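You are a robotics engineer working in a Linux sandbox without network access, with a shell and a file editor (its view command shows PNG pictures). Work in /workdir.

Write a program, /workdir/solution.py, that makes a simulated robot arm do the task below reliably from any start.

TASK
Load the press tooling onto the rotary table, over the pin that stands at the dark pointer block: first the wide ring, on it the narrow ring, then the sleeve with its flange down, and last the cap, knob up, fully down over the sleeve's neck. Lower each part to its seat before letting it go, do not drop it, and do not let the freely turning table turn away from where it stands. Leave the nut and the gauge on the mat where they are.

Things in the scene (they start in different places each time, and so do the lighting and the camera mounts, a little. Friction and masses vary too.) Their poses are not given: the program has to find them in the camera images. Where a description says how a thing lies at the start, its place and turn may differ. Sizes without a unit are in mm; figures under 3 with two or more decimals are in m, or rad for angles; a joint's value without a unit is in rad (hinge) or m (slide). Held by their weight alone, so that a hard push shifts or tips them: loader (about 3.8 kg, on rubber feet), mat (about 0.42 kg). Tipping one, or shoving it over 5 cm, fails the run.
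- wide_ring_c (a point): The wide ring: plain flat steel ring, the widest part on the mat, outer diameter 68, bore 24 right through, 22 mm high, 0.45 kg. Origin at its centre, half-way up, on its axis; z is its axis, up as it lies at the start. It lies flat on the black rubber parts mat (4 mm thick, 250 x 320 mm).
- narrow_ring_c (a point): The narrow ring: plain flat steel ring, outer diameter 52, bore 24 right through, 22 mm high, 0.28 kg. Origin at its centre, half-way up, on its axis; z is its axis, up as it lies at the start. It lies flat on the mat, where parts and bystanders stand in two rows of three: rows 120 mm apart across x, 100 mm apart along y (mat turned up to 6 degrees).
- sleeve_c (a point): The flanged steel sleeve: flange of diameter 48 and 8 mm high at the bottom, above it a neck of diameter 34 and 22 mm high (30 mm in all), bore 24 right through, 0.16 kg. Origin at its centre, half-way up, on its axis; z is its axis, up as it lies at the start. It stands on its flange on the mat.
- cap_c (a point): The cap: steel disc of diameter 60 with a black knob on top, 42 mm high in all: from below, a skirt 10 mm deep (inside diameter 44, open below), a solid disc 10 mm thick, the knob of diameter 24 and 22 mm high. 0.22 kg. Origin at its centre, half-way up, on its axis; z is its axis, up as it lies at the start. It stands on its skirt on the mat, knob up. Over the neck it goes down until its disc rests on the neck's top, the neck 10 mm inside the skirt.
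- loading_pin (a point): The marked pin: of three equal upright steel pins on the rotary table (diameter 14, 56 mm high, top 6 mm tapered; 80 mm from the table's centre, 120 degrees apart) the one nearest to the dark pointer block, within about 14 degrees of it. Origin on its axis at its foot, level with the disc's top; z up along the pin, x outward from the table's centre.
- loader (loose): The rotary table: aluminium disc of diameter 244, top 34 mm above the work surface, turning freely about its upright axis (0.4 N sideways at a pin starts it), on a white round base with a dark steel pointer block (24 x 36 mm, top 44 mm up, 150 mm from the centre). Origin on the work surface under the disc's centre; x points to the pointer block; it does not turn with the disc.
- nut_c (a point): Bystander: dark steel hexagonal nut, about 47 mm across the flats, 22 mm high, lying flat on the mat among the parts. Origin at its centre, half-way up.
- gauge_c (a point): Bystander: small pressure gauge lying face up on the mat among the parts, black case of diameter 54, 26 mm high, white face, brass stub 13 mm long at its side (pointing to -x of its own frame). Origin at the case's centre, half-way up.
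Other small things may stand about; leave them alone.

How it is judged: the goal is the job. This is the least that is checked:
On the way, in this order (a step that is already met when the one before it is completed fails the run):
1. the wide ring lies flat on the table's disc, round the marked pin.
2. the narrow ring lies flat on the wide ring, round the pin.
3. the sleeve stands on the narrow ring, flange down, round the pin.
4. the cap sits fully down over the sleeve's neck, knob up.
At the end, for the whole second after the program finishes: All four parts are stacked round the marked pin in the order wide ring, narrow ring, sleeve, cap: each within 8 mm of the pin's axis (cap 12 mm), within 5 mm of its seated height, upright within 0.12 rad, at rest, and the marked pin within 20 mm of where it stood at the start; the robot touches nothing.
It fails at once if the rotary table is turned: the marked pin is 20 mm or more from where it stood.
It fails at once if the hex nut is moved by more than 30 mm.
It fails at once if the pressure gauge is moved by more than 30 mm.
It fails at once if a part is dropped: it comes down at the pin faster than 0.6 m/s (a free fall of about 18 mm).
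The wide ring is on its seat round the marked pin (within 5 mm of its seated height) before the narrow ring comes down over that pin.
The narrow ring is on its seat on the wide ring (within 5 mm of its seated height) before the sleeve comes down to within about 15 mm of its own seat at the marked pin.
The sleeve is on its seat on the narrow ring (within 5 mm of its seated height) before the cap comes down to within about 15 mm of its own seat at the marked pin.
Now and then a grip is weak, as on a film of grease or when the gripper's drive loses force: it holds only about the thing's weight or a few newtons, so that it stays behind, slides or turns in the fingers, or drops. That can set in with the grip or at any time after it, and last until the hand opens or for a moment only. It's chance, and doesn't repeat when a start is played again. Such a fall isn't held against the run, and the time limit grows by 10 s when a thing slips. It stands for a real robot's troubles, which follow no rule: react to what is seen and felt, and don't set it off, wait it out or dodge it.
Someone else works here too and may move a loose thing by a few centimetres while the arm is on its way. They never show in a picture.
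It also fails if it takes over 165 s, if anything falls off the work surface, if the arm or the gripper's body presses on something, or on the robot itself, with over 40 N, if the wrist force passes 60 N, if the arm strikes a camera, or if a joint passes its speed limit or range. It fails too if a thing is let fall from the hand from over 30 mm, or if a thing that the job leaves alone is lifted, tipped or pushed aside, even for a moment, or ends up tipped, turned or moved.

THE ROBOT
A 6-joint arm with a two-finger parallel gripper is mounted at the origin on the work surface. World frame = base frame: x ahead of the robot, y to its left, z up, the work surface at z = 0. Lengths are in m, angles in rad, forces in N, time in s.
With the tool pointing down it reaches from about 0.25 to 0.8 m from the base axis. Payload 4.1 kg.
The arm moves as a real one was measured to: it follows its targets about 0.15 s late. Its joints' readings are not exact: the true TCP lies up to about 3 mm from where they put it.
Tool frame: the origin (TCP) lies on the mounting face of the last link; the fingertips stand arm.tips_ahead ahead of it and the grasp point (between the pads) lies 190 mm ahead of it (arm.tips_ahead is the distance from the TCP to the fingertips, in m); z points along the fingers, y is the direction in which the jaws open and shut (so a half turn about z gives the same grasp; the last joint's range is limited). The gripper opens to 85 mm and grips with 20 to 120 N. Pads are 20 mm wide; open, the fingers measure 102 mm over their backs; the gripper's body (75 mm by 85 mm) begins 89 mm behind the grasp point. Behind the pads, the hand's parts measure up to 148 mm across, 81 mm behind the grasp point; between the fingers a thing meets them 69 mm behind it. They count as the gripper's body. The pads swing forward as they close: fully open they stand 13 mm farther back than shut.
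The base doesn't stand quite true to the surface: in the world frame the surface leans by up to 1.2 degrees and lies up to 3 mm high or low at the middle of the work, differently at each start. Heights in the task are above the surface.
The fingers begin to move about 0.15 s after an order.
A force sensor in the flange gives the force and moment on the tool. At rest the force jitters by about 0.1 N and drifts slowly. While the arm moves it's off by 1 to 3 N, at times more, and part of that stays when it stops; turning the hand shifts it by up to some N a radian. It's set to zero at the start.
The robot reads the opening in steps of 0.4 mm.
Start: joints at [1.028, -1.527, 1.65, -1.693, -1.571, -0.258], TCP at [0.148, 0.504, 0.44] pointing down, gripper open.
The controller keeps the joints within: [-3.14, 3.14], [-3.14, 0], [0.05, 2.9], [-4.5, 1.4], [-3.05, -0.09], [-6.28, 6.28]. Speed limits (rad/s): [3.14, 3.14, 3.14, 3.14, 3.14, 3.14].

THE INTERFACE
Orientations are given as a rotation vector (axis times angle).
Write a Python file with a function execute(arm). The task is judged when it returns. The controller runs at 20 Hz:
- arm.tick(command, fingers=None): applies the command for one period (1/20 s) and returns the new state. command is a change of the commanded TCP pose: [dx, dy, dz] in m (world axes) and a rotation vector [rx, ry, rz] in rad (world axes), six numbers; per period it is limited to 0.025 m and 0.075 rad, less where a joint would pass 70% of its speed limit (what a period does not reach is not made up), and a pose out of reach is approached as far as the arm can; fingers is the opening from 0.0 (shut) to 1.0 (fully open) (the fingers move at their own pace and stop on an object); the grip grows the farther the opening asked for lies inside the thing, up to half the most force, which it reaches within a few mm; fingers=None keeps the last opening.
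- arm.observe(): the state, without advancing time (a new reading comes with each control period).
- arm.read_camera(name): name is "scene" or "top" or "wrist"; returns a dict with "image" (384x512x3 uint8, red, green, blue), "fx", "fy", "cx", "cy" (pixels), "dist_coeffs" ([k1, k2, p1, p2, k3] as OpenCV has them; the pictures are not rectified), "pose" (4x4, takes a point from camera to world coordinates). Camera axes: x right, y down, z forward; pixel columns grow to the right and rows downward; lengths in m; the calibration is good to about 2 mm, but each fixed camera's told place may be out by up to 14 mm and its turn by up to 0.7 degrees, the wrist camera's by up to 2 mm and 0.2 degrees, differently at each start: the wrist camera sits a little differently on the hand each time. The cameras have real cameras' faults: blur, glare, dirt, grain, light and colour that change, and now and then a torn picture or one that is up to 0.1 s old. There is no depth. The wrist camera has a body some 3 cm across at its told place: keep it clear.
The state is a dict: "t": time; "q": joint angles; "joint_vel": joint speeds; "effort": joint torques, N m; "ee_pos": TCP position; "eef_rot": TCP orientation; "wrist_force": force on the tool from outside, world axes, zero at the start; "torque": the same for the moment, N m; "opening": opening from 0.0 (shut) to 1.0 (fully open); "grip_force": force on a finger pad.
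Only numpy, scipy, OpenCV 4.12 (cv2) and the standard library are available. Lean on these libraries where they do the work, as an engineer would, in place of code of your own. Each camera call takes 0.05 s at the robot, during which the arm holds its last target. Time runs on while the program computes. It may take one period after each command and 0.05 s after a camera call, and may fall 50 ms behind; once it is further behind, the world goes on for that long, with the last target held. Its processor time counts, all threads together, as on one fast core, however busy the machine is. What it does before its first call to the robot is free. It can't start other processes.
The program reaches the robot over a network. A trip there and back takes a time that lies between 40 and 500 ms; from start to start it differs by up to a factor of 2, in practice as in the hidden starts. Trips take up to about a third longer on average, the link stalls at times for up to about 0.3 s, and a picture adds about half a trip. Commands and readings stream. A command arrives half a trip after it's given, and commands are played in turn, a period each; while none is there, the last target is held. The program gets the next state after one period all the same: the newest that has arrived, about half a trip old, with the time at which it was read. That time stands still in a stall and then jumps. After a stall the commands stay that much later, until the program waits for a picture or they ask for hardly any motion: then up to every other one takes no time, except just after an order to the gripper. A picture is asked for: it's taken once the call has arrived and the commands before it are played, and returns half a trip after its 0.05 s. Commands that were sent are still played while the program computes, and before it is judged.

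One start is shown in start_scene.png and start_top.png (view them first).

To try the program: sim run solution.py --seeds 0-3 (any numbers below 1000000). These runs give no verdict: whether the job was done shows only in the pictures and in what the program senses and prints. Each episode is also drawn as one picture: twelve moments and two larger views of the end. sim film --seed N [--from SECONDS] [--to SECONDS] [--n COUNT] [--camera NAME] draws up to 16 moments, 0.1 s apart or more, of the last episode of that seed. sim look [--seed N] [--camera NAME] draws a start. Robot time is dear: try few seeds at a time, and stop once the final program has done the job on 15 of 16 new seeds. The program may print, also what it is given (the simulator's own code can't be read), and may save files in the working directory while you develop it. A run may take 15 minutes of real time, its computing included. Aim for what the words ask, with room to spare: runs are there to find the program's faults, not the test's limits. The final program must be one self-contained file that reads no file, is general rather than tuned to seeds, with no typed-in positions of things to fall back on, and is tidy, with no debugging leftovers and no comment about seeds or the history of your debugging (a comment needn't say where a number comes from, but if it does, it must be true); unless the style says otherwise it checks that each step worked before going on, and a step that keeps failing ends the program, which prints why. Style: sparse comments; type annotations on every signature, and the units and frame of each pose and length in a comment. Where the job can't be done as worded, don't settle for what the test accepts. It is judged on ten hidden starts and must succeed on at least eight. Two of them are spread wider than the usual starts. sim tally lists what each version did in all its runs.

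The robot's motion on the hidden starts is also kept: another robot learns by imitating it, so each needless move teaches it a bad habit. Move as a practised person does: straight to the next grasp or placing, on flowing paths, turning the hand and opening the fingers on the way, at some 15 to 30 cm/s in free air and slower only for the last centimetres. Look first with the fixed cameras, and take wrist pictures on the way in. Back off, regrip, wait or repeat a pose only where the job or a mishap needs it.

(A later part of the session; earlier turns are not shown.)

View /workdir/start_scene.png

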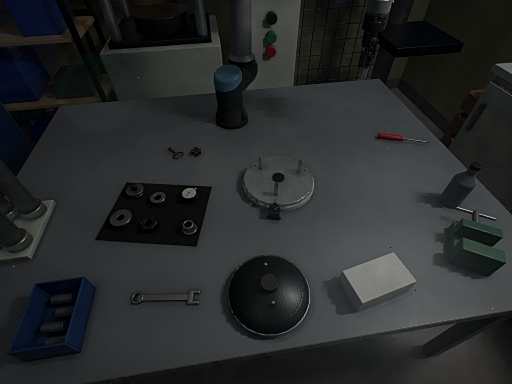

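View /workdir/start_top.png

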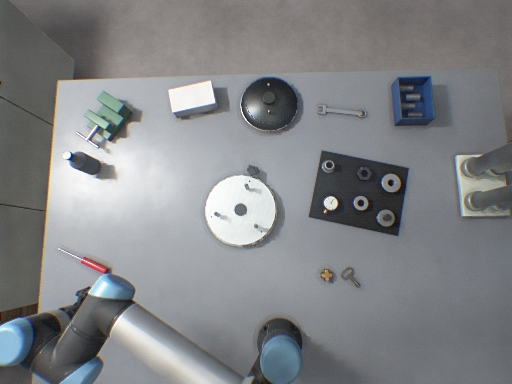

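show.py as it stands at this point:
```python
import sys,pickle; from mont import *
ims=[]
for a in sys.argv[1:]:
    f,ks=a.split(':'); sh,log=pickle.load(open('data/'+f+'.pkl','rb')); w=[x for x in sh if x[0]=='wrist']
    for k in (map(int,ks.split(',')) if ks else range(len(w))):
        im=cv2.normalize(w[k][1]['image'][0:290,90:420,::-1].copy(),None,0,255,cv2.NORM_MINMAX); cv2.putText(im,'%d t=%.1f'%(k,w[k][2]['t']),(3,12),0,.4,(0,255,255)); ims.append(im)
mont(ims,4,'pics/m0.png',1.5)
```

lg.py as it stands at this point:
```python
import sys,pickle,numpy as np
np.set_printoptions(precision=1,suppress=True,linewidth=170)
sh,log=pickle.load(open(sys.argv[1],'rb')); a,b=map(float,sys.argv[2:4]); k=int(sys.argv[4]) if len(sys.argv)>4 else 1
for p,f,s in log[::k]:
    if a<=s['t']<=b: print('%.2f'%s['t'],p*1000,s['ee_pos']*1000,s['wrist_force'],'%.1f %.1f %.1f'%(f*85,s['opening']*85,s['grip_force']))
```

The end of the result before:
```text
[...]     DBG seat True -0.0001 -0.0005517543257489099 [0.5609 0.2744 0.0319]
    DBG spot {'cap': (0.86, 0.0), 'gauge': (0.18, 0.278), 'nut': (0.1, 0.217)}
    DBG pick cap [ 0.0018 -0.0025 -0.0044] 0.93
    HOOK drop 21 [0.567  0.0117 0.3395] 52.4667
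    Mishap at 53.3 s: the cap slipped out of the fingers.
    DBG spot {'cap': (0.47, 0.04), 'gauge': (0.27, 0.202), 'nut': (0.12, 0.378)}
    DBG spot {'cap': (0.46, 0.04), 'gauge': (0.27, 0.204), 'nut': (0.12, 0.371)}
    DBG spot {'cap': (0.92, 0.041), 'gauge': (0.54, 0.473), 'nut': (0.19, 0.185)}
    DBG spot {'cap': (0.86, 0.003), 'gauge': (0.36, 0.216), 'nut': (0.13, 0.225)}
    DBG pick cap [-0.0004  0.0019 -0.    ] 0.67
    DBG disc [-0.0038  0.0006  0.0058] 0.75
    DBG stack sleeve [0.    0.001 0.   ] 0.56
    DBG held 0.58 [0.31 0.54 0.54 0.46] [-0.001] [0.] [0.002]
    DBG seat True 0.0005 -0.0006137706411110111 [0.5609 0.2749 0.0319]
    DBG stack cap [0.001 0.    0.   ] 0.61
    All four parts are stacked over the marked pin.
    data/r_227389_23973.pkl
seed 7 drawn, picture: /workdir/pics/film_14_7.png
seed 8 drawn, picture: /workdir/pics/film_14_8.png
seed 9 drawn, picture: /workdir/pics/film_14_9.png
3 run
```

```bash
cd /workdir; python show.py r_227307_23974:1,2,3,4,5,6 r_227417_23972:2,3,4,6,7,8,13,14,15,16,17,18; cp pics/m0.png pics/m1.png; python show.py r_227389_23973:1,3,4,5,7,8,9,13,14,15,16,17;  python lg.py data/r_227417_23972.pkl 55.7 57.6; python lg.py data/r_227417_23972.pkl 5.2 6.5
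```

View /workdir/pics/m1.png

View /workdir/pics/m0.png

```text
55.74 [464.1 -86.7 243.6] [464.1 -86.4 265. ] [ 0.7  0.1 -0.4] 46.0 45.9 0.0
55.79 [464.1 -86.7 240.5] [464.1 -86.5 261.7] [ 0.  -0.7 -0.5] 46.0 45.9 0.0
55.84 [464.1 -86.7 238.4] [464.1 -86.6 257.9] [-0.3 -0.4  0.5] 46.0 45.9 0.0
55.89 [464.1 -86.7 237.3] [464.1 -86.7 254. ] [-0.1 -0.1  0.6] 46.0 45.9 0.0
55.94 [464.1 -86.7 236.8] [464.1 -86.7 250.3] [0.1 0.8 0.7] 46.0 45.9 0.0
55.99 [464.1 -86.7 236.7] [464.1 -86.7 246.8] [0.4 0.9 0.8] 46.0 45.9 0.0
56.04 [464.1 -86.7 236.8] [464.1 -86.7 243.7] [-0.   0.3  0.2] 40.2 45.9 0.0
56.09 [464.1 -86.7 236.8] [464.  -86.7 241.1] [-0.7  0.7 -0.4] 35.1 45.9 0.0
56.14 [464.1 -86.7 236.9] [464.1 -86.7 239.4] [ 0.3  1.4 -0.3] 30.7 45.9 0.0
56.19 [464.1 -86.7 236.9] [464.  -86.7 238.1] [-0.5  0.1  0.2] 26.9 45.9 0.0
56.24 [464.1 -86.7 236.9] [464.  -86.7 237.5] [-0.1  0.2  0. ] 24.0 45.9 0.0
56.29 [464.1 -86.7 237.1] [464.  -86.7 237.1] [-0.3  0.2 -0.2] 21.9 45.9 0.0
56.33 [464.1 -86.7 237.2] [464.  -86.7 237. ] [-0.   0.2  0.2] 21.0 41.6 0.0
56.39 [464.1 -86.7 237.2] [464.  -86.7 236.9] [-0.1  0.   0.4] 21.0 35.8 0.0
56.44 [464.1 -86.7 237.2] [464.  -86.7 236.9] [-0.3  0.2 -0.2] 21.0 31.1 0.0
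56.49 [464.1 -86.7 237.2] [464.  -86.7 236.9] [-0.1  0.   0.1] 21.0 27.2 0.0
56.54 [464.1 -86.7 237.2] [464.  -86.7 237. ] [-5.1  0.8  4.4] 21.0 24.1 2.2
56.59 [464.1 -86.7 237.2] [463.9 -86.7 237.2] [-6.7  1.8  8.3] 21.0 22.2 17.7
56.64 [464.1 -86.7 237.3] [463.9 -86.6 237.2] [-6.9  1.7  8.1] 21.0 21.4 27.2
56.69 [464.1 -86.7 237.8] [463.9 -86.6 237.3] [-6.4  1.5  8. ] 21.0 21.4 27.3
56.74 [464.1 -86.7 239. ] [463.9 -86.7 237.2] [-3.8  0.5  3.8] 21.0 21.4 27.0
56.78 [464.1 -86.7 241.3] [464.  -86.7 237.2] [-3.7  0.8  3.7] 21.0 21.4 27.0
56.84 [464.1 -86.7 245.1] [464.  -86.7 237.2] [-1.4  0.4  0.1] 21.0 23.0 8.4
56.89 [464.1 -86.7 250.3] [464.  -86.7 237.3] [-1.   0.4 -0.7] 21.0 23.0 8.4
56.94 [464.1 -86.7 257. ] [464.  -86.7 237.6] [-0.6  0.2 -1. ] 21.0 23.0 8.3
56.99 [464.1 -86.5 264.7] [464.  -86.7 238.6] [ 0.2  0.1 -2. ] 21.0 23.0 8.2
57.04 [464.1 -85.7 273. ] [464.  -86.7 240.3] [-0.  -0.1 -1.6] 21.0 23.0 10.4
57.09 [464.2 -83.7 281.4] [464.  -86.7 243.2] [-1.  -0.2 -1.3] 21.0 22.6 10.6
57.14 [464.5 -80.1 289.3] [464.  -86.7 247.3] [-1.  -0.2 -1.7] 21.0 22.6 10.5
57.18 [464.9 -74.5 296.7] [464.  -86.6 251.7] [-1.6 -0.8 -1.4] 21.0 22.2 10.5
57.24 [465.4 -66.8 303.5] [464.1 -86.4 259.2] [-0.1 -1.4  0.2] 21.0 21.0 0.0
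57.29 [465.8 -60.6 308.9] [464.3 -85.8 266.6] [ 0.3 -0.1  0.2] 21.0 21.0 0.0
57.34 [466.  -56.2 312.7] [464.4 -84.3 274.4] [ 0.8 -1.2 -0.4] 21.0 21.0 0.0
57.39 [466.2 -53.6 315. ] [464.6 -81.6 282.2] [ 1.  -1.2 -0.5] 21.0 21.0 0.0
57.44 [466.3 -52.6 315.9] [465.  -77.3 289.7] [ 0.5  0.1 -0.2] 21.0 21.0 0.0
57.49 [466.3 -52.7 315.8] [465.3 -71.8 296.7] [-0.4  0.4 -0.1] 21.0 21.0 0.0
57.54 [466.3 -53.1 315.2] [465.7 -66.3 302.8] [-0.5  0.6  1.1] 21.0 21.0 0.0
57.59 [466.2 -54.2 313.7] [465.9 -61.4 307.7] [-1.9  1.2  0.5] 21.0 21.0 0.0
5.22 [557.9 -67.6 209.7] [557.9 -67.6 212.1] [-0.4 -0.2 -0. ] 72.7 84.8 0.0
5.28 [557.9 -67.6 209.7] [557.9 -67.6 210.7] [-0.2 -0.1 -0.2] 69.7 84.8 0.0
5.33 [557.9 -67.6 209.9] [557.9 -67.6 210.1] [-1.   0.3 -0.1] 67.4 84.8 0.0
5.38 [557.9 -67.6 210.3] [557.9 -67.6 209.9] [-0.6 -0.1  0. ] 65.7 84.4 0.0
5.42 [557.9 -67.6 210.7] [557.9 -67.6 209.7] [-0.5  0.5 -0.1] 65.0 80.2 0.0
5.47 [557.9 -67.6 210.7] [557.9 -67.6 209.7] [-0.2  0.4 -0. ] 65.0 76.7 0.0
5.53 [557.9 -67.6 210.7] [557.9 -67.6 209.7] [-0.3  0.3  0.1] 65.0 72.4 0.0
5.58 [557.9 -67.6 210.7] [557.8 -67.6 209.9] [-8.   2.   8.7] 65.0 69.3 4.0
5.62 [557.9 -67.6 210.7] [557.6 -67.5 210.2] [-10.9   2.3  11.5] 65.0 67.7 13.8
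5.67 [557.9 -67.6 210.8] [557.6 -67.5 210.7] [-13.4   3.2  21.2] 65.0 66.2 37.3
5.72 [557.9 -67.6 211.3] [557.6 -67.5 210.9] [-12.1   2.8  15.1] 65.0 65.8 41.7
5.78 [557.9 -67.6 212.5] [557.6 -67.5 210.9] [-11.1   3.   14.2] 65.0 65.8 41.8
5.82 [557.9 -67.6 214.8] [557.8 -67.5 210.9] [ 0.1 -0.2  0.7] 65.0 65.4 25.6
5.88 [557.9 -67.6 218.6] [557.9 -67.6 210.9] [-0.3  0.8  0.9] 65.0 65.4 12.3
5.92 [557.9 -67.6 223.8] [557.9 -67.6 210.9] [ 1.   0.2 -1.2] 65.0 65.4 12.4
5.97 [557.9 -67.6 230.5] [557.9 -67.6 211.2] [ 0.9  0.1 -1.2] 65.0 65.4 12.3
6.03 [557.8 -67.3 238.2] [557.9 -67.6 212.2] [ 1.3  0.2 -1.5] 65.0 65.4 12.1
6.07 [557.7 -66.5 246.4] [557.9 -67.6 213.6] [ 1.   0.2 -1.9] 65.0 65.4 11.8
6.12 [557.2 -64.6 254.5] [557.9 -67.6 216.2] [ 1.4 -1.  -2.1] 65.0 65.0 11.2
6.17 [556.4 -60.9 262.2] [557.9 -67.6 220.9] [ 1.2  0.6 -2.1] 65.0 65.0 10.2
6.22 [555.2 -55.2 269. ] [557.9 -67.5 226.3] [ 0.3  0.3 -1.3] 65.0 65.0 8.6
6.28 [553.4 -47.4 275. ] [557.9 -67.3 232.8] [-1.   1.   0.6] 65.0 65.0 0.0
6.33 [552.1 -41.1 279.8] [557.8 -66.7 240. ] [-0.2 -0.3 -0.1] 65.0 65.0 0.0
6.38 [551.1 -36.7 283.2] [557.5 -65.2 247.6] [-0.2 -0.3 -0.5] 65.0 65.0 0.0
6.42 [550.5 -34.  285.2] [556.9 -62.4 255.2] [ 0.2 -0.1  0.4] 65.0 65.0 0.0
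6.47 [550.3 -33.  286. ] [556.  -58.  262.3] [-0.4  0.3  1.1] 65.0 65.0 0.0
```

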